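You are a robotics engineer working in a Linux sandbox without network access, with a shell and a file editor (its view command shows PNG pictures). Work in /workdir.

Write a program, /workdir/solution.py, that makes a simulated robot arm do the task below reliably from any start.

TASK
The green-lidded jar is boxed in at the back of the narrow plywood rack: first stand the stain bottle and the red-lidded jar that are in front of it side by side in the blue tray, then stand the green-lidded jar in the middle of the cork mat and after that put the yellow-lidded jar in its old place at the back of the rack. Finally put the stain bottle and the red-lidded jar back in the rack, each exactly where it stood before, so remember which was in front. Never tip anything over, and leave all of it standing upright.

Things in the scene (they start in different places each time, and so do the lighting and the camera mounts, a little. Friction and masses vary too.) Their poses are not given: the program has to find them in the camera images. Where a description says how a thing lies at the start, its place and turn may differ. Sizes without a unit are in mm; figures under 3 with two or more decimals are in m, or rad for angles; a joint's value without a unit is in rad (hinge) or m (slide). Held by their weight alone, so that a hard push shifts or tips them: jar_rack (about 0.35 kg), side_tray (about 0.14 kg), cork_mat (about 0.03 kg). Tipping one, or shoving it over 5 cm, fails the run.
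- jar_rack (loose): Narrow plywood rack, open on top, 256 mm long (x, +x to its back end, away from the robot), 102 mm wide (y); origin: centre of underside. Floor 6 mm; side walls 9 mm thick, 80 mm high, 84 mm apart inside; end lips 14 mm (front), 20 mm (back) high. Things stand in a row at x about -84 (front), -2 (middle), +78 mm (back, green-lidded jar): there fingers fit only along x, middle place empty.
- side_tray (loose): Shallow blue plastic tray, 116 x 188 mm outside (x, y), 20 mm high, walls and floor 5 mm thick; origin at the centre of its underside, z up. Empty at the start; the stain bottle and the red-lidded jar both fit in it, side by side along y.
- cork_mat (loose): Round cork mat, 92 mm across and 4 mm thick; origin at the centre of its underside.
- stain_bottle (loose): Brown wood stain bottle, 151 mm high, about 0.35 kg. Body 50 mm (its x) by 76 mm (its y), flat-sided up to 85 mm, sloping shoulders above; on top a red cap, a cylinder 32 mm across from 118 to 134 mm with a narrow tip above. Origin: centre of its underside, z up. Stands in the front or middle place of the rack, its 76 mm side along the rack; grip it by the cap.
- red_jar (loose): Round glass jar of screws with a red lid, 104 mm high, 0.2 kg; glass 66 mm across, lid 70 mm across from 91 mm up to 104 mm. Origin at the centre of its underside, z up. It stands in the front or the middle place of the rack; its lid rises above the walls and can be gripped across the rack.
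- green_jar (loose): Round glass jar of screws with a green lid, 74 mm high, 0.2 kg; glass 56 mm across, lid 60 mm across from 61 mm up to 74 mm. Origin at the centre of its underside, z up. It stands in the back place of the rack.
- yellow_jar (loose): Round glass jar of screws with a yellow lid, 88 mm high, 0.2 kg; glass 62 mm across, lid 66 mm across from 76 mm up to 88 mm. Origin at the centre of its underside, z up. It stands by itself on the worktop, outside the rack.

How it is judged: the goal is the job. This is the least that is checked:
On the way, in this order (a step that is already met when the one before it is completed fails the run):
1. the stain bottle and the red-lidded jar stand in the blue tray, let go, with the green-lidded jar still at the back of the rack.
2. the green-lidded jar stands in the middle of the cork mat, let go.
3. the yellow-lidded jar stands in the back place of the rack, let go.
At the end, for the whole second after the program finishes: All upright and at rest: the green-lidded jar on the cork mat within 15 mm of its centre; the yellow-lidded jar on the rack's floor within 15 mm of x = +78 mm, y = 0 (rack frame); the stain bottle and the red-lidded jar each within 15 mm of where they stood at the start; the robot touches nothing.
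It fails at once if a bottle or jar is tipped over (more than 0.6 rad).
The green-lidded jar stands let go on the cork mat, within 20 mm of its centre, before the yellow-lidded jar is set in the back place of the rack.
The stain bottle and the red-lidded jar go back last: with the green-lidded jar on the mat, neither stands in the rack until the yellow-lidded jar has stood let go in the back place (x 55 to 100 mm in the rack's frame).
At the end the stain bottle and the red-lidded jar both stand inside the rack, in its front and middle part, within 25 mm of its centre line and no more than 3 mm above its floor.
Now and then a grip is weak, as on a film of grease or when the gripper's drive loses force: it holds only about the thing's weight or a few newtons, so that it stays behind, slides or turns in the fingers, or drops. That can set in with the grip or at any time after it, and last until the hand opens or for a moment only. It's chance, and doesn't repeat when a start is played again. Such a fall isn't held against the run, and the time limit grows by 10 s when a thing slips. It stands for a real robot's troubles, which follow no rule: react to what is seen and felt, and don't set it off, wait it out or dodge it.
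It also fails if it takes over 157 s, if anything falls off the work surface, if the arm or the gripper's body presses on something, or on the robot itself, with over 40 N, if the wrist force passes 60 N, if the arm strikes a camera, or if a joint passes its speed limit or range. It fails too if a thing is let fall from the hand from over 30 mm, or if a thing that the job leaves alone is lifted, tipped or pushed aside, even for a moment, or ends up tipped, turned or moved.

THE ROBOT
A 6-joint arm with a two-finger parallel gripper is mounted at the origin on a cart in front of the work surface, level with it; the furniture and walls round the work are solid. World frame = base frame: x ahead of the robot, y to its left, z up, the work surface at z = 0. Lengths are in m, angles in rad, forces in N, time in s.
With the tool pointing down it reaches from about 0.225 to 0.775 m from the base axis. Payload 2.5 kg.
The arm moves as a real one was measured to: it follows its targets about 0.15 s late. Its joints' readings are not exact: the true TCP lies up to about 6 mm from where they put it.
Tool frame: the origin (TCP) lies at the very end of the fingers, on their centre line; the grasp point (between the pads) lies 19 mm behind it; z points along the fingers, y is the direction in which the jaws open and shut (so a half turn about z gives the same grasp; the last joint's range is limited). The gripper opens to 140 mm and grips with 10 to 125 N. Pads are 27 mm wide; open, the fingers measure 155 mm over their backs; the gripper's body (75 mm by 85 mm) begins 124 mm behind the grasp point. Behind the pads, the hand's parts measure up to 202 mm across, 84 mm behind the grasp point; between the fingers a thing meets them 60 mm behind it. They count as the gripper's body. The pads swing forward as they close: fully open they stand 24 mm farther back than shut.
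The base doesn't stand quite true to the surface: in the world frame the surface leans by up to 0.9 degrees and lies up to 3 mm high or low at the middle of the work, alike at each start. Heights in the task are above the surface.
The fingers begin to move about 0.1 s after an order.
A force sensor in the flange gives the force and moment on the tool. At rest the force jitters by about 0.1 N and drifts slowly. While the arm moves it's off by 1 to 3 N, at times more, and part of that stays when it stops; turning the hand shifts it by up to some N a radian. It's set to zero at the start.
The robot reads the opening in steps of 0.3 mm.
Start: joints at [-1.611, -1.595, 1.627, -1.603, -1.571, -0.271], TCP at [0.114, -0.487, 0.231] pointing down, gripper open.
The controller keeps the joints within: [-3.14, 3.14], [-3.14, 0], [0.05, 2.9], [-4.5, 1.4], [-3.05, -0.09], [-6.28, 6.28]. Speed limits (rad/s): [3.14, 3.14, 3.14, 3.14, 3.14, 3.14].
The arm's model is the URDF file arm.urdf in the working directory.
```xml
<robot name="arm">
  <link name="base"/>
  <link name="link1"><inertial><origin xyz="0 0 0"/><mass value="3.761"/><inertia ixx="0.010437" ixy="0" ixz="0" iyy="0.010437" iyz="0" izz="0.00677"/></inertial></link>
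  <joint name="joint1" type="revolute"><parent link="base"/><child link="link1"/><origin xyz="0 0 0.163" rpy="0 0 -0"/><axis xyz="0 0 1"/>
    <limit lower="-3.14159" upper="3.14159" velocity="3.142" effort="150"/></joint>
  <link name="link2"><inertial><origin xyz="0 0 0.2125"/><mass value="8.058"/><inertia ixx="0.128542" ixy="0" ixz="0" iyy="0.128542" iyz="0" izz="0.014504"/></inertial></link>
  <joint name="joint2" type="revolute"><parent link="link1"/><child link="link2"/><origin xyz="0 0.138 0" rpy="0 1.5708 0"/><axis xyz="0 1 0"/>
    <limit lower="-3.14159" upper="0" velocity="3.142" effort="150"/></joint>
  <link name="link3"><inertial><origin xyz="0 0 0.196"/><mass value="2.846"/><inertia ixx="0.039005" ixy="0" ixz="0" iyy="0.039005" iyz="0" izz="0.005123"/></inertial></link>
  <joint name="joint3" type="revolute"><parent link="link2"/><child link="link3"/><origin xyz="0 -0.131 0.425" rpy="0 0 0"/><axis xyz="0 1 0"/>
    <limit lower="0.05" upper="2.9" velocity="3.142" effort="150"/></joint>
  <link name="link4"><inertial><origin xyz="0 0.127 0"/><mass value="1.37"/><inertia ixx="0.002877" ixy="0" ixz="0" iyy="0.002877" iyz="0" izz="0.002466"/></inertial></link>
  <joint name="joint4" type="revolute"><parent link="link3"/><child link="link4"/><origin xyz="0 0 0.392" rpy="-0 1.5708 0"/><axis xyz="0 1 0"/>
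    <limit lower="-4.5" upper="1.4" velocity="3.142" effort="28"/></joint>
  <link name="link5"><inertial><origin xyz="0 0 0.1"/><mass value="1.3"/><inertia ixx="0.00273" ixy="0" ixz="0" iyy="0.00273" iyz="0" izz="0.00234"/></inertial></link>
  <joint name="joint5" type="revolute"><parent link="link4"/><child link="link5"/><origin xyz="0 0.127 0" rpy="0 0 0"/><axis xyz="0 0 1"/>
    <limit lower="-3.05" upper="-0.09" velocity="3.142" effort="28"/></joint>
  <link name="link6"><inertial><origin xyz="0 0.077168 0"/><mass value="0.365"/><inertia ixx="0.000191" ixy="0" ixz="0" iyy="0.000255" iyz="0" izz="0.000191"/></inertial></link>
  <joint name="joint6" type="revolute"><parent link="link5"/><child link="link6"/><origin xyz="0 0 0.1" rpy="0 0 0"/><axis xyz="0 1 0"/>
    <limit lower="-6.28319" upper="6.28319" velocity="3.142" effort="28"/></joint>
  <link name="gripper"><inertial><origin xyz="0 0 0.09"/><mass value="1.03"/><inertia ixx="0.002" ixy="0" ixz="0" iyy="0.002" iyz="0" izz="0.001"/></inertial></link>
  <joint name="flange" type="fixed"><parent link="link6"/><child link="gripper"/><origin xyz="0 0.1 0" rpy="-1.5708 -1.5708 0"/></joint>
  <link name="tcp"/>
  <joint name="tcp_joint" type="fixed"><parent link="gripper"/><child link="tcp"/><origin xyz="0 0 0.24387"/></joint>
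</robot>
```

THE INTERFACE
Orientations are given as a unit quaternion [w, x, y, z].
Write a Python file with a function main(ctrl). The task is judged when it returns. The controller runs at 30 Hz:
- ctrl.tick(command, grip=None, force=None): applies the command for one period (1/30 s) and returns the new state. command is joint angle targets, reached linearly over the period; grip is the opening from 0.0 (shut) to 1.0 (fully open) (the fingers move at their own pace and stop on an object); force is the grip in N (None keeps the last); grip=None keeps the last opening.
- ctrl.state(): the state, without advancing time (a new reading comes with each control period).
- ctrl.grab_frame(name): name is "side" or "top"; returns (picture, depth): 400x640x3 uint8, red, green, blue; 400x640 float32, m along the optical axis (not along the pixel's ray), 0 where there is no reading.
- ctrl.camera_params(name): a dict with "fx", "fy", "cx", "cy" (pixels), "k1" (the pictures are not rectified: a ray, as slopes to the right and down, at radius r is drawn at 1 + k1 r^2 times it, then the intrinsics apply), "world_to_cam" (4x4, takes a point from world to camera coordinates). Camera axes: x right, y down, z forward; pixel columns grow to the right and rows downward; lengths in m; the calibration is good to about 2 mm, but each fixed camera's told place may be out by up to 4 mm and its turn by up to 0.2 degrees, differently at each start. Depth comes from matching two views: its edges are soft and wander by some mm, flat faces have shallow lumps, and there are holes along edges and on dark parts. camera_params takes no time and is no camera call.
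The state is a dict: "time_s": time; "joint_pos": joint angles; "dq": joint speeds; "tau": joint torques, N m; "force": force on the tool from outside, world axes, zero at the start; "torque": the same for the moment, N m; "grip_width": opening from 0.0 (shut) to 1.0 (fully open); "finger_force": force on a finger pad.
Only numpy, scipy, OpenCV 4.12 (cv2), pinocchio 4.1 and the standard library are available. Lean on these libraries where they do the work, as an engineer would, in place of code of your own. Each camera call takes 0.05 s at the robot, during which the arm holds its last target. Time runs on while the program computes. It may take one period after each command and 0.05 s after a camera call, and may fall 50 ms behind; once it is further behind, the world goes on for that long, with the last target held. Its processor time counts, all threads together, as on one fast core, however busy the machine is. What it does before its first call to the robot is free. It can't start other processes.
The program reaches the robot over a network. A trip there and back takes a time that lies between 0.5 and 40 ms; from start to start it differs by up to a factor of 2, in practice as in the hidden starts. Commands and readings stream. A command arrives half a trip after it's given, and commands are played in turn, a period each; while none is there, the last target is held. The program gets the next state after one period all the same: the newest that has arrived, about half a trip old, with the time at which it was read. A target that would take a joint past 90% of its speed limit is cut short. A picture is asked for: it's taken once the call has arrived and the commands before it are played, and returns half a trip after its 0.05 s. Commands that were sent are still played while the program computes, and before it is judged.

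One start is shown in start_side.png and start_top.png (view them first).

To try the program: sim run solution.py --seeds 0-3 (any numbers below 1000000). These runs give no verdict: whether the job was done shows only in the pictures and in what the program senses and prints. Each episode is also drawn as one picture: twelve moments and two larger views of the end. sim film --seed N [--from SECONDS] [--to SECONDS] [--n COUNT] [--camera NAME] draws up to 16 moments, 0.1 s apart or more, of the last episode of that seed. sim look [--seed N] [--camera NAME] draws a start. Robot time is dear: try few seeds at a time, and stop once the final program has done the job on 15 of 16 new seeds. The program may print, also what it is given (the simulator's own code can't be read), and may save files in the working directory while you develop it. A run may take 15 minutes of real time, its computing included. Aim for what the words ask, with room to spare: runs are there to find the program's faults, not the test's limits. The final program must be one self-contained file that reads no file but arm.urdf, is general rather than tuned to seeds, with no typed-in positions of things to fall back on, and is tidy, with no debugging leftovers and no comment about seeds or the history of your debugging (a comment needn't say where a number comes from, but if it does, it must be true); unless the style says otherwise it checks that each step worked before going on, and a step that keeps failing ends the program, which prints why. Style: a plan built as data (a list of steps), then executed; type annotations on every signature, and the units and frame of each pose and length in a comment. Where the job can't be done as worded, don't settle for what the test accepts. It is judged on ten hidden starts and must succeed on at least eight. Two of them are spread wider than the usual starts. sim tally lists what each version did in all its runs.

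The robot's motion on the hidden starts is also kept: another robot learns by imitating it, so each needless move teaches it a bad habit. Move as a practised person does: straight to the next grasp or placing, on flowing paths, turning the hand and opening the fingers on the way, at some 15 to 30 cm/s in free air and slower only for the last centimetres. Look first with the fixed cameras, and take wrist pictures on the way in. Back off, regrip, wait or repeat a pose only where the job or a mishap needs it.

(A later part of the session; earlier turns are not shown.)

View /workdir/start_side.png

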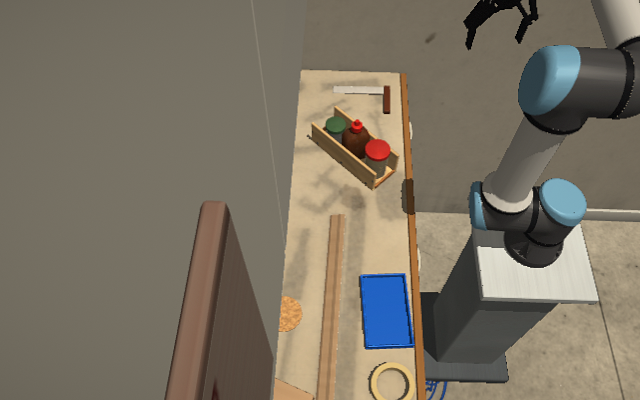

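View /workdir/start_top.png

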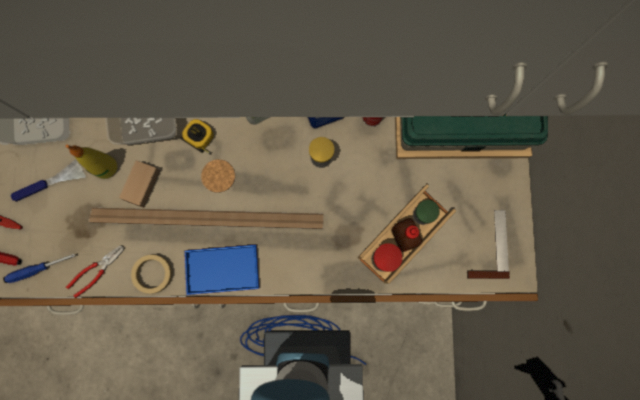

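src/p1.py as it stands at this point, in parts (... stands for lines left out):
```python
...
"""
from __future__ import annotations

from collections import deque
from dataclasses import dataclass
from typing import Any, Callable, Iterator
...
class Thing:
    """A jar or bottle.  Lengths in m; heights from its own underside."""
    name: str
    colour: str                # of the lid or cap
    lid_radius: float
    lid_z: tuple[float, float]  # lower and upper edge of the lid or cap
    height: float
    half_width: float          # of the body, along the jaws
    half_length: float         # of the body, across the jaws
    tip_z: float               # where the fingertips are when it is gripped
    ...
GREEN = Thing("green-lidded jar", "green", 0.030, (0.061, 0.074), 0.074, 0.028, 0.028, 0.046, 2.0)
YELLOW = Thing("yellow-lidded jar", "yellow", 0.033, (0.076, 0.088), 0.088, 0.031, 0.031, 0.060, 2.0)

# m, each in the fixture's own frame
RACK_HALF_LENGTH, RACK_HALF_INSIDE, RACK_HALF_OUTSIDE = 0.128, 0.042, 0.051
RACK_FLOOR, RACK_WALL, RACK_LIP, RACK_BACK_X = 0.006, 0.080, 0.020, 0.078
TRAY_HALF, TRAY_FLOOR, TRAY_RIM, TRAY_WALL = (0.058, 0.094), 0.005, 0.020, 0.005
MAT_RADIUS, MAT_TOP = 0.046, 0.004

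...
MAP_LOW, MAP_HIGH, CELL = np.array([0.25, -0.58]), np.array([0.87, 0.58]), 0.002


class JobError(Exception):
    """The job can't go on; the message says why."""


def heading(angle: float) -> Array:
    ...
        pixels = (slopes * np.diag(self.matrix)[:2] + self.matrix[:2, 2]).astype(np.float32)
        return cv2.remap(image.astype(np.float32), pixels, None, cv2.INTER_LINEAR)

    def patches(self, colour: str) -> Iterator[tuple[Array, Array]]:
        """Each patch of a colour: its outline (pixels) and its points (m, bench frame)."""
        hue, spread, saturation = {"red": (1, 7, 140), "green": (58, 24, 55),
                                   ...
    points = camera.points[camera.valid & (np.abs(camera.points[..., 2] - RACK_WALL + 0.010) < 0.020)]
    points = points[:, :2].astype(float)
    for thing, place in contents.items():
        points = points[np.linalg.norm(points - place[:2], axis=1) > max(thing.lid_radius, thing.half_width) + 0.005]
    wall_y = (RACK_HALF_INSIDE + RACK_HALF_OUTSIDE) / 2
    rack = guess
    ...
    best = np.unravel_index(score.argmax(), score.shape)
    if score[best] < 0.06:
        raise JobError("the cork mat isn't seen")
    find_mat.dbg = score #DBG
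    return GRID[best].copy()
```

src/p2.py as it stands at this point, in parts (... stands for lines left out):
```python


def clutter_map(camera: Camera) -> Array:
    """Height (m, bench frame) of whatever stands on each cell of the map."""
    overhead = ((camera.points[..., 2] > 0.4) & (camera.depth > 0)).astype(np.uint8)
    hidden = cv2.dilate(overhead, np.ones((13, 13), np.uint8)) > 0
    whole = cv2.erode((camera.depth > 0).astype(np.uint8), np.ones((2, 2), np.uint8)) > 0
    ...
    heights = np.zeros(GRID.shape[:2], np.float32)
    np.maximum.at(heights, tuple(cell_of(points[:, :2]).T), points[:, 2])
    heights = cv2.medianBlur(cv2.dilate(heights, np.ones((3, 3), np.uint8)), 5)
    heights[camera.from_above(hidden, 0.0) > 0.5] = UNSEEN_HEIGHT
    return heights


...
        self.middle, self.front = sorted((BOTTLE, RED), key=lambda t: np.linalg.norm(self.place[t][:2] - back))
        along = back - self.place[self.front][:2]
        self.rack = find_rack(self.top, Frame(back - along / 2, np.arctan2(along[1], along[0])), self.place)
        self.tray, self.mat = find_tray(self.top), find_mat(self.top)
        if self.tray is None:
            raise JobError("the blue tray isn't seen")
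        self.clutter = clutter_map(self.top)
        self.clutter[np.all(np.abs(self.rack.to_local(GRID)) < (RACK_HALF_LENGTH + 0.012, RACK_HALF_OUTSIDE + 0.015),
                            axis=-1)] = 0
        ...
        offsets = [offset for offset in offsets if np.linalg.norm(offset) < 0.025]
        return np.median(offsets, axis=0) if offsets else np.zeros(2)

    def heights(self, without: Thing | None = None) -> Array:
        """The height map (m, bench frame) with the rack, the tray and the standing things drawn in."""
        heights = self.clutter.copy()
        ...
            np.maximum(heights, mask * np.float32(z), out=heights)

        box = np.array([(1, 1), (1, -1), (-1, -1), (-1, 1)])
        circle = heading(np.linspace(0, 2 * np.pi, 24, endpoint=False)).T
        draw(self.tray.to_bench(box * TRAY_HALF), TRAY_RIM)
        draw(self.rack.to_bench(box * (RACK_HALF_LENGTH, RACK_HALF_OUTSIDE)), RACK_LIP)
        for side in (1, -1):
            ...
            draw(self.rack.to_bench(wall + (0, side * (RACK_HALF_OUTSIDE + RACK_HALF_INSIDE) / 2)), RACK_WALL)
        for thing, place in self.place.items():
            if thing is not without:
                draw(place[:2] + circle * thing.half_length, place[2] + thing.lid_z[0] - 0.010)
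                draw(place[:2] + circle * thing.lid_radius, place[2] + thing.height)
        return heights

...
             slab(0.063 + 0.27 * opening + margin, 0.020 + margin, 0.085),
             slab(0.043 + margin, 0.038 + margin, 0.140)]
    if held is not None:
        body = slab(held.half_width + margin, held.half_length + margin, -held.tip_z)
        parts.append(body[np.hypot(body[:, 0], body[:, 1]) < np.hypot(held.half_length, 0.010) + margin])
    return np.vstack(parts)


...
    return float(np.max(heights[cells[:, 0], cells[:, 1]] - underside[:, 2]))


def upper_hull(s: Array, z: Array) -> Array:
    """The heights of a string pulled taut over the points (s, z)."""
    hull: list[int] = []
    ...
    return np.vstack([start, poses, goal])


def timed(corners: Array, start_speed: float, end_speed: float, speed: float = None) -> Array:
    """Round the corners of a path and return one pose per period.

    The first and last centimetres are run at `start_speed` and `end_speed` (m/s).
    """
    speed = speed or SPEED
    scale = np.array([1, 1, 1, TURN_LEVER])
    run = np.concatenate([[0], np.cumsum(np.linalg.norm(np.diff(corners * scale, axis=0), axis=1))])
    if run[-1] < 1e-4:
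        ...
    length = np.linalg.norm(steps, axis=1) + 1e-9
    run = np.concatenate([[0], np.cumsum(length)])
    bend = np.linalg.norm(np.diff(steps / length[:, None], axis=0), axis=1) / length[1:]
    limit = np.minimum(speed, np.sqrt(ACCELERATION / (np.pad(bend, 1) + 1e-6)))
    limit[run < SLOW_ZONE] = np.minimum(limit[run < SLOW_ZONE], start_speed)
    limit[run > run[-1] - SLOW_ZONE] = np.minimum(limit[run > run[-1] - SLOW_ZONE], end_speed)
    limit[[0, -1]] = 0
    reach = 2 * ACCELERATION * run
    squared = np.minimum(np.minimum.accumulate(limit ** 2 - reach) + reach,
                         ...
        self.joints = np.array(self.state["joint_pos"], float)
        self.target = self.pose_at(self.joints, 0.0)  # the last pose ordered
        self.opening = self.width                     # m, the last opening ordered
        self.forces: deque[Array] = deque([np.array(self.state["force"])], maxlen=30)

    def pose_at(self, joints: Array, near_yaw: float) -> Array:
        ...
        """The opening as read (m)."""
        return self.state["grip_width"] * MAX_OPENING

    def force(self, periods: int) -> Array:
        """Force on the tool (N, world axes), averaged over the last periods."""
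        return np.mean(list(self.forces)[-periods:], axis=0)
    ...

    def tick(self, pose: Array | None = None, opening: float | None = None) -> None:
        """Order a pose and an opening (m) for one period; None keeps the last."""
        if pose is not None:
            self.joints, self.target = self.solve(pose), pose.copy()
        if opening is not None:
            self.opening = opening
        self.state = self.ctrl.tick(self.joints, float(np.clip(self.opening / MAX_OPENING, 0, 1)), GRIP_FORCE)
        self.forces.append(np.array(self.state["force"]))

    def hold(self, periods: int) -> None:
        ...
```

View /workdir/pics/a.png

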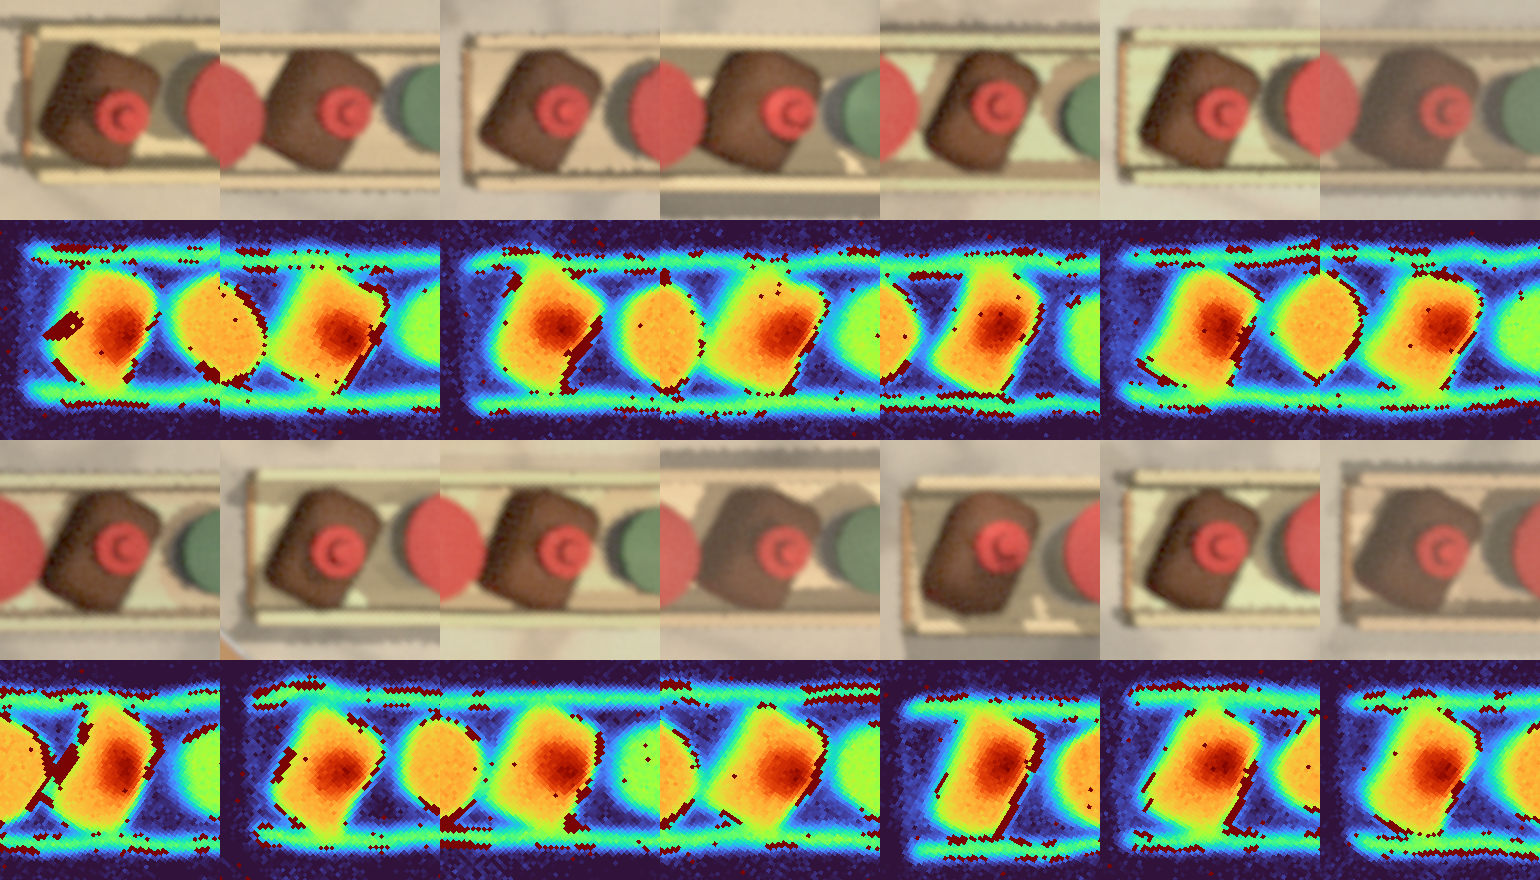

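```bash
cd /workdir; python3 - <<'E'
s=open('src/p1.py').read()
s=s.replace("    find_mat.dbg = score #DBG\n","")
a=s.index("    half_width: float"); b=s.index("# m, each in the fixture")
s=s[:a]+'''    radius: float               # of a circle round the body
    tip_z: float                # where the TCP is when it is gripped


BOTTLE = Thing("stain bottle", "red", 0.016, (0.118, 0.134), 0.151, 0.040, 0.119)
RED = Thing("red-lidded jar", "red", 0.035, (0.091, 0.104), 0.104, 0.033, 0.081)
GREEN = Thing("green-lidded jar", "green", 0.030, (0.061, 0.074), 0.074, 0.028, 0.046)
YELLOW = Thing("yellow-lidded jar", "yellow", 0.033, (0.076, 0.088), 0.088, 0.031, 0.060)

'''+s[b:]
s=s.replace("    colour: str                #","    colour: str                 #")
s=s.replace("max(thing.lid_radius, thing.half_width) + 0.005","max(thing.lid_radius, 0.030) + 0.005")
s=s.replace("TRAY_HALF, TRAY_FLOOR, TRAY_RIM, TRAY_WALL = (0.058, 0.094), 0.005, 0.020, 0.005","TRAY_HALF, TRAY_FLOOR, TRAY_RIM, TRAY_SLOT_Y = (0.058, 0.094), 0.005, 0.020, 0.042")
s=s.replace("from collections import deque","from collections import Counter, deque")
s=s.replace('''

class JobError''','''UNSEEN_HEIGHT = 0.20  # m, bench frame: assumed where the wall cabinet hides the bench

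PERIOD = 1 / 30                  # s
SPEED, ACCELERATION = 0.28, 0.8  # m/s and m/s^2 in free air
CAREFUL_SPEED = 0.06             # m/s where something may be touched
CREEP_SPEED = 0.012              # m/s while feeling for the floor
CLOSING_SPEED = 0.040            # m/s of opening while feeling for a lid
TURN_LEVER = 0.13                # m of path that a turn of 1 rad counts as
ROUNDING = 0.016                 # m of path over which corners are smoothed
HEADROOM = 0.020                 # m kept above whatever is passed over
CEILING = 0.222                  # m, bench frame: with the TCP below it the wrist clears the wall cabinet
MAX_OPENING = 0.140              # m
GRIP_FORCE = 20.0                # N
SIDE_WEIGHT = 0.35               # the side camera's share where the two cameras are averaged
MAX_TRIES = 5                    # per step


class Mishap(Exception):
    """A try went wrong and the hand is empty; the step can be tried again."""


class JobError''',1)
s=s.replace('''    def patches(self''','''    def can_see(self, points: Array) -> bool:
        """Whether nothing high, such as the arm, hides these points (m, bench frame)."""
        to_camera = np.linalg.inv(self.pose)
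        pixels = cv2.projectPoints(points, cv2.Rodrigues(to_camera[:3, :3])[0], to_camera[:3, 3],
                                   self.matrix, self.distortion)[0][:, 0].round().astype(int)
        columns, rows = np.clip(pixels, 0, np.array(self.depth.shape[::-1]) - 1).T
        blank = self.depth[rows, columns] == 0
        return blank.mean() < 0.3 and not np.any(~blank & (self.points[rows, columns, 2] > 0.18))

    def patches(self''')
open('src/p1.py','w').write(s)

s=open('src/p2.py').read()
s=s.replace('''    heights[camera.from_above(hidden, 0.0) > 0.5] = UNSEEN_HEIGHT
''','''    cut_off = (heights > 0.025) & (camera.from_above(hidden, 0.08) > 0.5)
    heights[cut_off | (camera.from_above(hidden, 0.0) > 0.5)] = UNSEEN_HEIGHT
''')
s=s.replace('''        self.tray, self.mat = find_tray(self.top), find_mat(self.top)
        if self.tray is None:
            raise JobError("the blue tray isn't seen")
''','''        self.mat = Frame(find_mat(self.top), 0.0)
        self.tray = find_tray(self.top)
        if self.tray is None:
            raise JobError("the blue tray isn't seen")
''')
s=s.replace('''    def heights(self''','''    def in_rack(self, xy: Array) -> bool:
        return bool(np.all(np.abs(self.rack.to_local(xy)) < (RACK_HALF_LENGTH, RACK_HALF_INSIDE)))

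    def in_sight(self, thing: Thing) -> bool:
        """Whether the top camera's last picture has a free view of where the thing's lid should be."""
        rim = CIRCLE * (thing.lid_radius + 0.010)
        around = np.vstack([rim, rim / 2]) + self.place[thing][:2]
        return self.top.can_see(at_height(around, self.place[thing][2] + thing.lid_z[1]))

    def follow_rack(self) -> None:
        """If the last picture shows that the rack has been pushed, take its new place."""
        walls = np.array([(x, y) for x in np.linspace(-0.14, 0.14, 20) for y in (-0.06, 0.0, 0.06)])
        if self.top.can_see(at_height(self.rack.to_bench(walls), RACK_WALL)):
            seen = find_rack(self.top, self.rack, self.place)
            shift = np.abs(self.rack.to_local(seen.to_bench(walls)) - walls).max(0)
            if shift[0] > 0.008 or shift[1] > 0.004:
                print(f"the rack has moved by {1000 * shift.max():.0f} mm")
                self.rack = seen

    def heights(self''')
s=s.replace('''        circle = heading(np.linspace(0, 2 * np.pi, 24, endpoint=False)).T
''','').replace("circle * thing.half_length","CIRCLE * thing.radius").replace("circle * thing","CIRCLE * thing")
s=s.replace('''

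def clutter_map''','''

CIRCLE = heading(np.linspace(0, 2 * np.pi, 24, endpoint=False)).T  # points on the unit circle


def at_height(xy: Array, z: float) -> Array:
    """Points of the plane raised to height z (m)."""
    return np.column_stack([xy, np.full(len(xy), z)])


def clutter_map''',1)
s=s.replace('''        body = slab(held.half_width + margin, held.half_length + margin, -held.tip_z)
        parts.append(body[np.hypot(body[:, 0], body[:, 1]) < np.hypot(held.half_length, 0.010) + margin])
''','''        body = slab(held.radius + margin, held.radius + margin, -held.tip_z)
        parts.append(body[np.hypot(body[:, 0], body[:, 1]) < held.radius + margin])
''')
s=s.replace('''def upper_hull''','''def clear_yaw(heights: Array, at: Array, opening: float, preferred: float) -> float:
    """The yaw (rad) nearest to `preferred` that leaves the open hand room with its TCP `at` (m, bench frame)."""
    for margin in (0.018, 0.012, 0.006, 0.0):
        underside = hand_underside(opening, margin)
        for turn in sorted(np.radians(np.arange(-90, 91, 10)), key=abs):
            if lowest_z(heights, np.array([*at, preferred + turn]), underside) < at[2] - 0.005:
                return preferred + turn
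    raise JobError(f"there is no room for the fingers at {at.round(3)}")


def upper_hull''')
s=s.replace('''def timed(corners: Array, start_speed: float, end_speed: float, speed: float = None) -> Array:
    """Round the corners of a path and return one pose per period.

    The first and last centimetres are run at `start_speed` and `end_speed` (m/s).
    """
    speed = speed or SPEED
''','''def timed(corners: Array, careful: tuple[Array, ...] = ()) -> Array:
    """Round the corners of a path and return one pose per period, slow near the `careful` poses."""
''')
s=s.replace('''    limit = np.minimum(speed,''','''    limit = np.minimum(SPEED,''')
s=s.replace('''    limit[run < SLOW_ZONE] = np.minimum(limit[run < SLOW_ZONE], start_speed)
    limit[run > run[-1] - SLOW_ZONE] = np.minimum(limit[run > run[-1] - SLOW_ZONE], end_speed)
''','''    for pose in careful:
        near = np.linalg.norm(dense[:, :3] - pose[:3], axis=1) < 0.008
        limit[near] = np.minimum(limit[near], CAREFUL_SPEED)
''')
a=s.index("    def force(self"); b=s.index("    def solve")
s=s[:a]+'''    @property
    def squeeze(self) -> float:
        """Force on a pad (N)."""
        return self.state["finger_force"]

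    def wrench_rise(self) -> Array:
        """How much the force (N) and moment (N m) on the tool have just risen, world axes."""
        recent = np.array(self.wrenches)
        return recent[-1] - np.median(recent[:-2], axis=0)

'''+s[b:]
s=s.replace('''        self.forces: deque[Array] = deque([np.array(self.state["force"])], maxlen=30)''','''        self.velocity = np.zeros(4)                   # of the target, per period
        self.wrenches: deque[Array] = deque([np.zeros(6)] * 12, maxlen=12)''')
s=s.replace('''        if pose is not None:
            self.joints, self.target = self.solve(pose), pose.copy()
''','''        pose = self.target if pose is None else pose
        self.joints, self.velocity, self.target = self.solve(pose), pose - self.target, pose.copy()
''')
s=s.replace('''self.forces.append(np.array(self.state["force"]))''','''self.wrenches.append(np.concatenate([self.state["force"], self.state["torque"]]))''')
a=s.index("    def hold")
s=s[:a]+'''    def wait_for(self, condition: Callable[[], bool], periods: int) -> bool:
        """Hold still until the condition is met, for at most so many periods."""
        for _ in range(periods):
            if condition():
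                return True
            self.tick()
        return condition()

    def follow(self, poses: Array) -> None:
        for pose in poses:
            self.tick(pose)

    def brake(self) -> None:
        """Come to rest quickly but without a jolt."""
        velocity = self.velocity
        for share in (0.75, 0.5, 0.25):
            self.tick(self.target + share * velocity)

    def stop_pressing(self, lift: float) -> None:
        """Take back the lead that the target has on the arm, and rise by `lift` (m)."""
        self.tick(self.pose + (0, 0, lift, 0))

    def open_to(self, opening: float) -> None:
        """Open the fingers (m) and wait until they are well on their way."""
        self.tick(None, opening)
        if not self.wait_for(lambda: self.width > opening - 0.010, 60):
            raise JobError("the fingers don't open")
'''
open('src/p2.py','w').write(s)
E
cat > src/p3.py <<'E'


class Bias:
    """What to add to a place seen by the top camera to bring the hand there (xy, m).

    It starts from the two cameras' average.  Each grasp then measures it along the jaws;
    a Gaussian process (a common part, and one that varies with the arm's pose) spreads that over the bench.
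    """

    def __init__(self, prior: Array) -> None:
        self.prior = prior
        self.touches: list[Array] = []  # place (m), direction of the jaws, bias along it less the prior (m)

    def add(self, xy: Array, direction: Array, bias: float) -> None:
        self.touches.append(np.array([*xy, *direction, bias - self.prior @ direction]))

    def at(self, xy: Array) -> Array:
        if not self.touches:
            return self.prior
        places, directions, values = np.hsplit(np.array(self.touches), [2, 4])

        def covariance(a: Array, b: Array) -> Array:
            return 0.003 ** 2 + 0.002 ** 2 * np.exp(-np.sum((a - b) ** 2, axis=-1) / (2 * 0.35 ** 2))

        gram = covariance(places[:, None], places) * (directions @ directions.T) + 0.001 ** 2 * np.eye(len(places))
        return self.prior + (covariance(places, xy) * np.linalg.solve(gram, values[:, 0])) @ directions


# ---------------------------------------------------------------- the plan

@dataclass(frozen=True)
class Step:
    """Stand a thing on a spot."""
    thing: Thing
    fixture: str             # "rack", "tray" or "mat"
    xy: tuple[float, float]  # m, in the fixture's frame
    floor: float             # m, bench frame: height of what it will stand on
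    jaws: float | None       # rad, in the fixture's frame: heading of the jaws; None for wherever there is room
    tolerance: float         # m: seen farther than this from the spot, it is placed again

    def __str__(self) -> str:
        return f"{self.thing.name} to the {self.fixture}"


def make_plan(scene: Scene) -> list[Step]:
    """The job as a list of steps."""
    far = TRAY_SLOT_Y * np.sign(scene.tray.to_local(scene.rack.xy)[1]) * -1  # m, tray frame: the end away from the rack

    def put_back(thing: Thing) -> Step:
        x, y = scene.rack.to_local(scene.place[thing][:2])
        play = RACK_HALF_INSIDE - thing.radius  # m; it isn't aimed closer to a wall than half of this
        return Step(thing, "rack", (x, float(np.clip(y, -play / 2, play / 2))), RACK_FLOOR, np.pi / 2, 0.010)

    return [
        Step(scene.front, "tray", (0.0, far), TRAY_FLOOR, 0.0, 0.016),
        Step(scene.middle, "tray", (0.0, -far), TRAY_FLOOR, 0.0, 0.016),
        Step(GREEN, "mat", (0.0, 0.0), MAT_TOP, None, 0.010),
        Step(YELLOW, "rack", (RACK_BACK_X, 0.0), RACK_FLOOR, 0.0, 0.010),
        put_back(scene.middle),
        put_back(scene.front),
    ]


# ---------------------------------------------------------------- doing it

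def opening_for(thing: Thing, gap: float) -> float:
    """The opening that leaves `gap` between each pad and the lid (m)."""
    return 2 * (thing.lid_radius + gap)


class Job:
    """Carries out a plan.  Hand poses and places are in the bench frame (m, rad)."""

    def __init__(self, robot: Robot, scene: Scene) -> None:
        self.robot, self.scene = robot, scene
        self.bias = Bias(SIDE_WEIGHT * scene.side_offset())
        self.placed: dict[Thing, Step] = {}                 # the step that last stood each thing where it is
        self.left_at: dict[Thing, Array] = {}               # hand pose that let it go, unless it has moved since
        self.taken: dict[Thing, tuple[Array, Array]] = {}   # its seen place and the hand pose, at a grasp by sight
        self.last_yaw: dict[Thing, float] = {}              # of the hand when it last held it

    def run(self, plan: list[Step]) -> None:
        todo, tries = deque(plan), Counter()
        while todo:
            step = todo[0]
            tries[step] += 1
            if tries[step] > MAX_TRIES:
                raise JobError(f"'{step}' failed {MAX_TRIES} times")
            try:
                self.reach(step.thing)
                if spoilt := self.review(step.thing):
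                    todo.extendleft(spoilt)
                    continue
                self.grip(step.thing)
                self.carry(step)
            except Mishap as mishap:
                print(f"{step}: {mishap}")
                if step.thing not in self.left_at:
                    self.find_again(step.thing)
                if not self.is_met(step):
                    continue
            self.placed[step.thing] = todo.popleft()
            if not todo:
                self.stand_clear(self.robot.target[:2])
                todo.extend(self.review(None))

    # ---- checking

    def spot(self, step: Step) -> Array:
        """Where the step wants the thing's underside (x, y, z)."""
        return np.array([*getattr(self.scene, step.fixture).to_bench(step.xy), step.floor])

    def is_met(self, step: Step) -> bool:
        error = self.scene.place[step.thing] - self.spot(step)
        return np.linalg.norm(error[:2]) < step.tolerance and error[2] < 0.006

    def review(self, in_hand: Thing | None) -> list[Step]:
        """Check in a new picture what has been placed so far; returns the steps that must be done again."""
        scene, spoilt = self.scene, []
        if not self.placed:
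            return spoilt
        scene.top.look()
        for thing, step in self.placed.items():
            if thing is in_hand or not scene.in_sight(thing):
                continue
            seen = find_thing(scene.top, thing, step.floor)
            if seen is None:
                raise JobError(f"the {thing.name} no longer stands upright in the {step.fixture}")
            if np.linalg.norm(seen - scene.place[thing]) > 0.012:
                self.left_at.pop(thing, None)
            scene.place[thing] = seen
            LOGP("seen",thing.name,1e3*(seen-self.spot(step))[:2]) #DBG
            if not self.is_met(step):
                print(f"{step}: it stands {1000 * np.linalg.norm(seen - self.spot(step)):.0f} mm off")
                spoilt.append(step)
        scene.follow_rack()
        return spoilt

    def find_again(self, thing: Thing) -> None:
        """After a mishap: get out of the way and see where the thing and the fixtures are now."""
        scene = self.scene
        self.stand_clear(scene.place[thing][:2])
        scene.top.look()
        seen = find_thing(scene.top, thing)
        if seen is None:
            raise JobError(f"the {thing.name} isn't seen standing anywhere: it has fallen over or is hidden")
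        scene.place[thing] = seen
        scene.tray = find_tray(scene.top) or scene.tray
        scene.follow_rack()

    # ---- the empty hand

    def move_empty(self, goal: Array, opening: float, careful: tuple[Array, ...] = ()) -> None:
        """Take the empty hand to a pose, setting the opening (m) once it is clear of what it last held."""
        robot = self.robot
        start = robot.target
        underside = hand_underside(max(opening, min(robot.opening, 0.105)), 0.012)
        if np.linalg.norm(goal[:2] - start[:2]) < 0.003 and abs(goal[3] - start[3]) < 0.05:
            corners = np.array([start, goal])
        else:
            corners = arch(start, goal, self.scene.heights(), underside)
        for pose in timed(corners, careful):
            clear = opening > robot.opening or np.linalg.norm(pose[:2] - start[:2]) > 0.04
            robot.tick(pose, opening if clear else None)
            if np.linalg.norm(robot.wrench_rise()[:3]) > 12:
                robot.stop_pressing(0.003)
                robot.follow(timed(np.array([robot.target, robot.target + (0, 0, 0.02, 0)])))
                raise Mishap("the hand struck something")

    def stand_clear(self, xy: Array) -> None:
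        """Draw the hand back, to where the arm doesn't hide the place `xy` from the top camera."""
        aside = 0.33 * heading(np.arctan2(xy[1], xy[0]) - 0.5)
        self.move_empty(np.array([*aside, 0.19, self.robot.target[3]]), self.robot.opening)
        self.robot.wait_for(lambda: np.linalg.norm(self.robot.pose - self.robot.target) < 0.005, 15)

    def reach(self, thing: Thing) -> None:
        """Bring the open fingers round the thing's lid."""
        scene = self.scene
        if thing in self.left_at:
            goal, opening = self.left_at[thing].copy(), opening_for(thing, 0.012)
        else:
            place = scene.place[thing]
            at = np.array([*(place[:2] + self.bias.at(place[:2])), place[2] + thing.tip_z])
            opening = opening_for(thing, 0.014 if self.bias.touches else 0.018)
            if thing is BOTTLE:  # it isn't round: the hand keeps the turn it had to it
                yaw = self.last_yaw.get(thing, scene.rack.yaw + np.pi / 2)
            elif scene.in_rack(place[:2]):
                yaw = scene.rack.yaw + (np.pi / 2 if thing.tip_z + RACK_FLOOR > RACK_WALL else 0)
            else:
                yaw = clear_yaw(scene.heights(thing), place + (0, 0, thing.tip_z), opening, scene.rack.yaw)
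            goal = np.array([*at, nearest_turn(yaw, self.robot.target[3])])
        LOGM("reach "+thing.name) #DBG
        self.move_empty(goal, opening, (goal,))

    def grip(self, thing: Thing) -> None:
        """Close on the lid.  The pad that touches first tells how far off centre the hand is, and the hand gives way."""
        robot, diameter = self.robot, 2 * thing.lid_radius
        LOGM("grip "+thing.name) #DBG
        robot.wait_for(lambda: np.linalg.norm(robot.pose - robot.target) < 0.004, 15)
        by_sight = self.left_at.pop(thing, None) is None
        while robot.squeeze < 0.25 and robot.width > diameter - 0.002 and robot.opening > diameter - 0.012:
            robot.tick(None, robot.opening - CLOSING_SPEED * PERIOD)
        jaws, start = heading(robot.target[3]), robot.target
        moment = robot.wrench_rise()[3:]
        off_centre = max(robot.width - diameter, 0.0) / 2 * np.sign(jaws @ (-moment[1], moment[0]))  # m, along the jaws
        if abs(off_centre) > 0.0007:
            for share in (0.35, 0.7, 0.9, 1.0):
                robot.tick(start + share * off_centre * np.array([*jaws, 0, 0]))
        while robot.squeeze < 2 and robot.opening > diameter:
            robot.tick(None, robot.opening - 2 * CLOSING_SPEED * PERIOD)
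        robot.tick(None, diameter - 0.010)
        firm = robot.wait_for(lambda: robot.squeeze > 0.7 * GRIP_FORCE, 15)
        LOGP("touch",thing.name,by_sight,round(off_centre*1e3,1),"bias",1e3*self.bias.at(start[:2]),"prior",1e3*self.bias.prior,"yaw",round(np.degrees(start[3])),"w",round(robot.width*1e3,1),"ff",round(robot.squeeze,1)) #DBG
        on_lid = abs(robot.width - diameter + 0.001) < 0.004
        self.last_yaw[thing] = robot.target[3]
        if on_lid and by_sight:
            seen = self.scene.place[thing][:2]
            self.bias.add(seen, jaws, (robot.target[:2] - seen) @ jaws)
            self.taken[thing] = seen, robot.target
        if not (on_lid and firm):
            width = robot.width
            robot.open_to(opening_for(thing, 0.014))
            if on_lid:
                self.left_at[thing] = robot.target
            raise Mishap("the grip is weak" if on_lid else f"the fingers closed to {1000 * width:.0f} mm, not on the lid")

    # ---- the full hand

    def goal_for(self, step: Step) -> Array:
        """The hand pose that stands the held thing on the step's spot."""
        scene, thing, spot = self.scene, step.thing, self.spot(step)
        at = spot + (0, 0, thing.tip_z)
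        if step.jaws is None:
            yaw = clear_yaw(scene.heights(thing), at, opening_for(thing, 0.012), self.robot.target[3])
        else:
            yaw = nearest_turn(getattr(scene, step.fixture).yaw + step.jaws, self.robot.target[3])
        # The pads centre it along the jaws only; across them it sits as far off as the bias was misjudged.
        seen, hand = self.taken[thing]
        across = (seen + self.bias.at(seen) - hand[:2]) @ heading(hand[3] + np.pi / 2)
        xy = spot[:2] + self.bias.at(spot[:2]) - across * heading(yaw + np.pi / 2)
        return np.array([*xy, at[2], yaw])

    def carry(self, step: Step) -> None:
        """Carry the held thing to the step's spot, set it down and let go."""
        robot, scene, thing = self.robot, self.scene, step.thing
        LOGM("carry "+thing.name) #DBG
        start, goal = robot.target, self.goal_for(step)
        self.placed.pop(thing, None)
        underside = hand_underside(2 * thing.lid_radius, 0.012, thing)
        corners = arch(start, goal + (0, 0, 0.003, 0), scene.heights(thing), underside)
        for sidestep in (0.003, -0.006, 0.009, None):
            height = self.lower(step, corners, goal, start)
            if height is None or height < 0.030:
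                break
            if sidestep is None:
                raise JobError(f"{step}: something is in the way, {1000 * height:.0f} mm above the spot")
            print(f"{step}: caught on an edge {1000 * height:.0f} mm above the spot")
            across = heading(scene.rack.yaw + np.pi / 2)
            if sidestep == 0.003:
                self.side = -np.sign(self.contact_offset @ across) or 1
            goal = goal + sidestep * self.side * np.array([*across, 0, 0])
            above = robot.target[2] + 0.010
            corners = np.array([robot.target, [*robot.target[:2], above, goal[3]], [*goal[:2], above, goal[3]],
                                goal + (0, 0, 0.003, 0)])
        LOGP("set",thing.name,None if height is None else round(height*1e3,1),"t",round(robot.state["time_s"],1)) #DBG
        LOGM("open") #DBG
        robot.open_to(opening_for(thing, 0.012))
        scene.place[thing], self.last_yaw[thing] = self.spot(step), robot.target[3]
        if height is None or abs(height) > 0.006:
            raise Mishap("it didn't touch down at the expected height")
        self.left_at[thing] = robot.target

    def lower(self, step: Step, corners: Array, goal: Array, start: Array) -> float | None:
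        """Follow the path, then feel for the floor; returns how far above `goal` the thing was stopped (m), if it was."""
        robot, thing = self.robot, step.thing
        careful = [corners[-1]]
        if step.fixture == "rack":
            careful.append(goal + (0, 0, RACK_WALL - RACK_FLOOR, 0))
        path = timed(corners, tuple(careful))
        creep = [corners[-1] - (0, 0, depth, 0) for depth in np.arange(0, 0.012, CREEP_SPEED * PERIOD)]
        for pose in [*path[:-3], *creep]:
            robot.tick(pose)
            if robot.width < 2 * thing.lid_radius - 0.005 or robot.squeeze < 0.2:
                self.lose(thing, start)
            rise, hand = robot.wrench_rise(), robot.pose
            coming_down = np.linalg.norm(hand[:2] - goal[:2]) < 0.010 and robot.velocity[2] < 0
            if coming_down and rise[2] > (4.0 if hand[2] - goal[2] < 0.006 else 7.0):
                robot.stop_pressing(0.0003)
                moment = rise[3:] - np.cross((0, 0, -0.244 - thing.tip_z), rise[:3])
                self.contact_offset = np.array([-moment[1], moment[0]])
                return hand[2] - goal[2]
        return None

    def lose(self, thing: Thing, start: Array) -> None:
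        """The thing has left the fingers: stop and open them."""
        robot = self.robot
        LOGM("lost") #DBG
        hand = robot.pose
        robot.brake()
        robot.open_to(opening_for(thing, 0.014))
        self.last_yaw[thing] = hand[3]
        if np.linalg.norm(hand[:2] - start[:2]) < 0.003 and hand[2] - start[2] < thing.lid_z[1] - thing.tip_z + 0.015:
            self.left_at[thing] = start
            raise Mishap("it stayed behind")
        self.scene.place[thing] = np.array([*hand[:2], 0.0])
        raise Mishap("it slipped out of the fingers")


def main(ctrl: Any) -> None:
    robot = Robot(ctrl)
    try:
        scene = Scene(ctrl)
        robot.start((1 - SIDE_WEIGHT) * scene.top.plane + SIDE_WEIGHT * scene.side.plane)
        LOGP("front",scene.front.name,"rack",scene.rack.xy*1e3,round(np.degrees(scene.rack.yaw)),"Y",scene.place[YELLOW][:2]*1e3,"mat",scene.mat.xy*1e3) #DBG
        Job(robot, scene).run(make_plan(scene))
    except JobError as error:
        print(f"stopped: {error}")
    else:
        print("done: everything was seen standing in its place")
E
cat >> src/wrap.py <<'E'
np.set_printoptions(precision=1,suppress=True)
def LOGP(*a): print("  .",*a)
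def LOGM(m): LOG.mark(m)
E
cat > mk.sh <<'E'
cat src/p1.py src/p2.py src/p3.py src/wrap.py > dev.py
cat src/p1.py src/p2.py src/p3.py | grep -v '#DBG' > solution.py
E
sh mk.sh; sim run dev.py --seeds 0-1
```

```text
seed 0: ran (45.57 s, 0.31 s of it while the program computed)
  peaks (forces smoothed over 0.04 s; joint_speed as a share of its limit): {'wrist_N': 17.19, 'joint_speed': 0.35}
  printed:
      . front red-lidded jar rack [ 466.2 -328.5] -60 Y [667.9  38.2] mat [647. 291.]
      . touch red-lidded jar True -1.5 bias [-1.2  0.8] prior [-1.2  0.8] yaw -150 w 68.6 ff 19.9
      . set red-lidded jar -0.3 t 6.8
      . seen red-lidded jar [ 1.2 -3.5]
      . touch stain bottle True -0.2 bias [0.  1.5] prior [-1.2  0.8] yaw -150 w 29.6 ff 19.9
      . set stain bottle -0.5 t 13.9
      . seen red-lidded jar [ 1.  -3.5]
      . seen stain bottle [ 0.7 -2. ]
      . touch green-lidded jar True 0.0 bias [-0.   1.5] prior [-1.2  0.8] yaw -240 w 58.9 ff 19.8
      . set green-lidded jar 2.8 t 21.6
      . seen red-lidded jar [ 0.9 -3.5]
      . seen stain bottle [ 0.7 -2. ]
      . seen green-lidded jar [ 2.9 -4.1]
      . touch yellow-lidded jar True 0.0 bias [-0.2  1.4] prior [-1.2  0.8] yaw -240 w 64.7 ff 20.1
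      . set yellow-lidded jar 0.9 t 27.8
      . seen green-lidded jar [ 3.2 -4.1]
      . seen yellow-lidded jar [-0.7  2.1]
      . touch stain bottle False 0.0 bias [-0.1  1.4] prior [-1.2  0.8] yaw -177 w 29.6 ff 19.6
      . set stain bottle 0.9 t 35.0
      . seen green-lidded jar [ 3.1 -4.1]
      . seen yellow-lidded jar [-0.8  2.1]
      . seen stain bottle [-0.1  0.8]
      . touch red-lidded jar False 0.3 bias [-0.1  1.4] prior [-1.2  0.8] yaw -177 w 68.6 ff 19.7
      . set red-lidded jar 1.0 t 42.2
      . seen green-lidded jar [ 3.3 -3.9]
      . seen yellow-lidded jar [-0.7  2.1]
      . seen stain bottle [-0.7  1. ]
      . seen red-lidded jar [ 0.4 -0.1]
    done: everything was seen standing in its place
    log logs/7632568.pkl
seed 1: ran (31.56 s, 0.25 s of it while the program computed)
  peaks (forces smoothed over 0.04 s; joint_speed as a share of its limit): {'wrist_N': 19.07, 'joint_speed': 0.42}
  printed:
      . front stain bottle rack [ 515.5 -349.6] -43 Y [615.5 194.3] mat [ 707. -117.]
      . touch stain bottle True -2.4 bias [ 0.5 -2.7] prior [ 0.5 -2.7] yaw -133 w 29.6 ff 20.9
      . set stain bottle -0.3 t 6.9
      . seen stain bottle [-3.1 -3.4]
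      . touch red-lidded jar True -0.4 bias [ 2.  -1.1] prior [ 0.5 -2.7] yaw -133 w 68.9 ff 19.8
      . set red-lidded jar -0.6 t 13.7
      . seen stain bottle [-2.9 -3.3]
      . seen red-lidded jar [-4.2 -2.5]
      . touch green-lidded jar True -5.2 bias [ 2.  -1.1] prior [ 0.5 -2.7] yaw -223 w 58.9 ff 20.7
      . set green-lidded jar -0.2 t 20.3
      . seen red-lidded jar [-4.2 -2.5]
      . seen green-lidded jar [-1.1 -2.4]
      . touch yellow-lidded jar True 2.4 bias [ 4.4 -3.9] prior [ 0.5 -2.7] yaw -223 w 64.7 ff 20.8
      . set yellow-lidded jar 1.3 t 27.3
      . seen green-lidded jar [-1.1 -2.7]
    stopped: the yellow-lidded jar no longer stands upright in the rack
    log logs/7420496.pkl
seed 0 drawn, picture: /workdir/pics/film_18_0.png
seed 1 drawn, picture: /workdir/pics/film_18_1.png
2 run
```

View /workdir/pics/film_18_1.png

```bash
cd /workdir; cat > rp.py <<'E'
import pickle,cv2,numpy as np
from solution import *
np.set_printoptions(precision=3,suppress=True,linewidth=200)
class C:
    def __init__(s,f): s.L=pickle.load(open(f,"rb")); s.fr={n:[x[2] for x in s.L['frames'] if x[1]==n] for n in("top","side")}; s.i=0
    def camera_params(s,n): return s.L['par'][n]
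    def grab_frame(s,n): return s.fr[n][s.i]
E
cat > t4.py <<'E'
from rp import *
c=C("logs/7420496.pkl"); s=Scene(c); c.i=-1; s.top.look()
m=np.zeros((400,640),np.uint8)
im=s.top.picture.copy()
for o,p in s.top.patches("yellow"): print(len(o),np.median(p,0),np.ptp(p,axis=0),fit_lid(s.top,o,YELLOW,.006)); im[o[:,1],o[:,0]]=(255,0,255)
cv2.imwrite("pics/a.png",cv2.resize(np.hstack([im[150:280,370:500,::-1],np.dstack([s.top.hsv[150:280,370:500,1]]*3)]),None,fx=6,fy=6,interpolation=cv2.INTER_NEAREST))
print(s.top.hsv[190,445:480]);print(s.top.hsv[215,420:445])
E
python3 t4.py
```

View /workdir/pics/a.png

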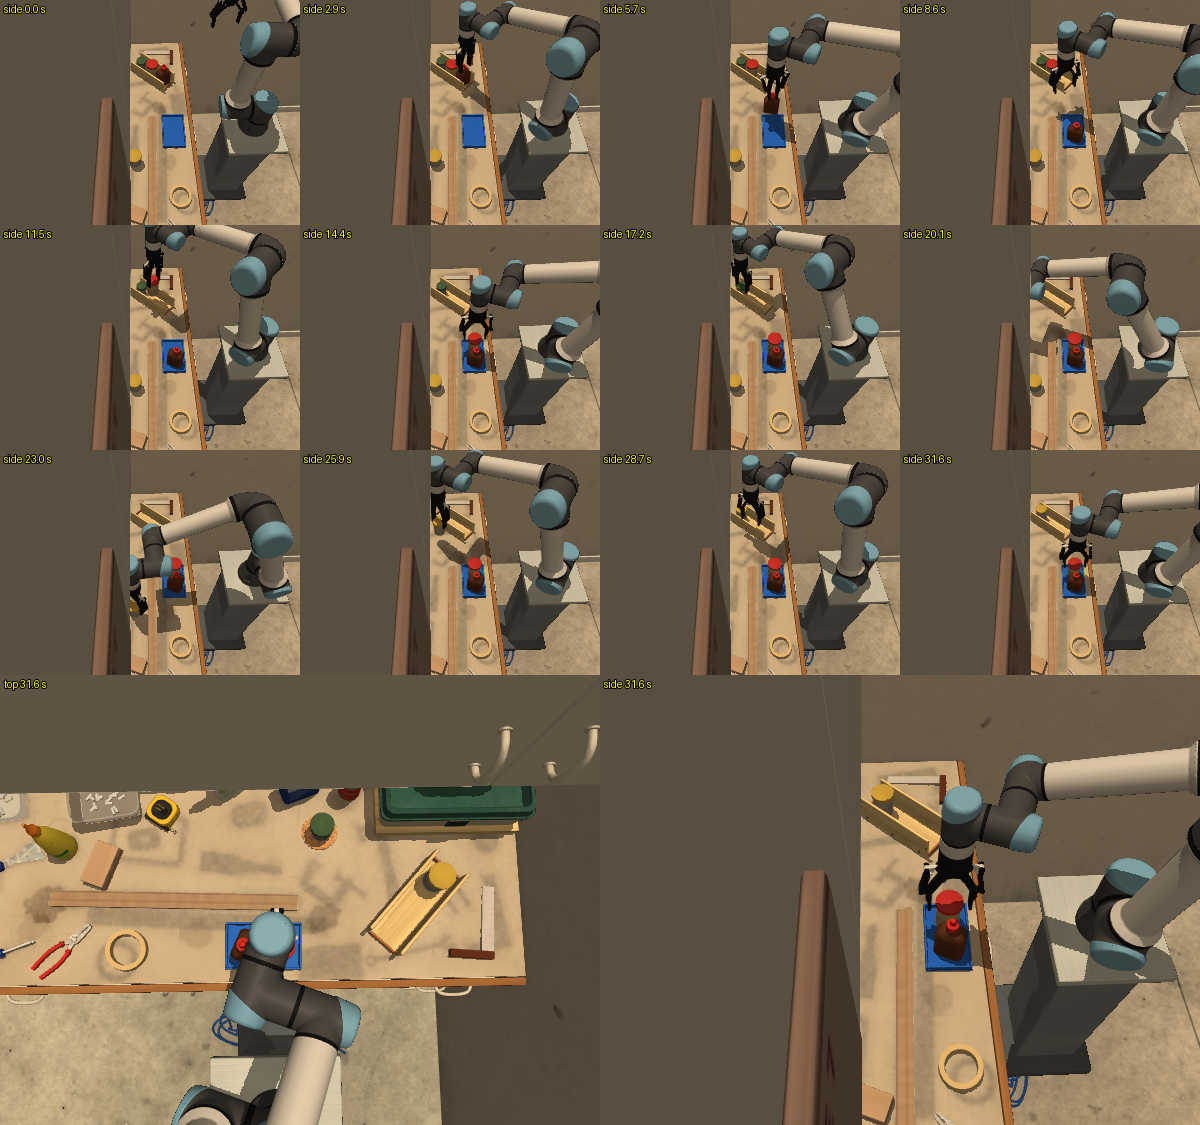

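```text
81 [0.755 0.276 0.029] [0.084 0.081 0.039] (array([0.742, 0.265]), np.float64(0.03623142791176778), 0.8024691358024691)
119 [0.667 0.518 0.082] [0.072 0.056 0.16 ] (array([0.668, 0.515]), np.float64(0.03284104039879334), 0.226890756302521)
39 [ 0.7   -0.381  0.026] [0.014 0.039 0.022] (array([ 0.694, -0.362]), np.float64(0.016523320551588387), 0.6153846153846154)
31 [ 0.699 -0.478  0.028] [0.011 0.036 0.046] (array([ 0.686, -0.459]), np.float64(0.00912501480662647), 0.5483870967741935)
373 [ 0.516 -0.35   0.009] [0.223 0.227 0.104] (array([ 0.494, -0.323]), np.float64(0.052546868158084035), 0.07238605898123325)
42 [ 0.45  -0.347  0.053] [0.045 0.036 0.069] (array([ 0.442, -0.339]), np.float64(0.012132317397473308), 0.42857142857142855)
28 [ 0.431 -0.327  0.01 ] [0.028 0.024 0.052] (array([ 0.45 , -0.277]), np.float64(0.0430439077036712), 0.5)
[[ 20 170 108]
 [ 21 180 156]
 [ 21 178 176]
 [ 21 175 181]
 [ 21 178 181]
 [ 21 177 183]
 [ 21 177 184]
 [ 21 176 187]
 [ 21 179 188]
 [ 21 179 189]
 [ 20 178 190]
 [ 20 176 190]
 [ 21 174 190]
 [ 21 171 192]
 [ 21 174 191]
 [ 21 176 191]
 [ 21 177 190]
 [ 21 177 190]
 [ 21 174 190]
 [ 21 176 188]
 [ 21 177 189]
 [ 21 177 186]
 [ 21 175 187]
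 [ 21 177 184]
 [ 21 176 184]
 [ 20 175 184]
 [ 20 173 178]
 [ 17 155 168]
 [ 16 129 164]
 [ 16 101 172]
 [ 18  91 174]
 [ 19  87 175]
 [ 19  88 168]
 [ 18  89 157]
 [ 19  95 137]]
[[ 20 128 196]
 [ 19 126 198]
 [ 19 126 203]
 [ 19 126 208]
 [ 19 127 213]
 [ 19 128 212]
 [ 19 126 212]
 [ 19 125 214]
 [ 19 125 215]
 [ 19 125 215]
 [ 19 127 211]
 [ 19 126 210]
 [ 19 126 210]
 [ 19 128 210]
 [ 19 125 214]
 [ 19 126 212]
 [ 19 125 214]
 [ 19 126 212]
 [ 19 127 211]
 [ 19 126 212]
 [ 19 126 212]
 [ 19 128 209]
 [ 19 126 208]
 [ 19 126 211]
 [ 19 126 213]]
```

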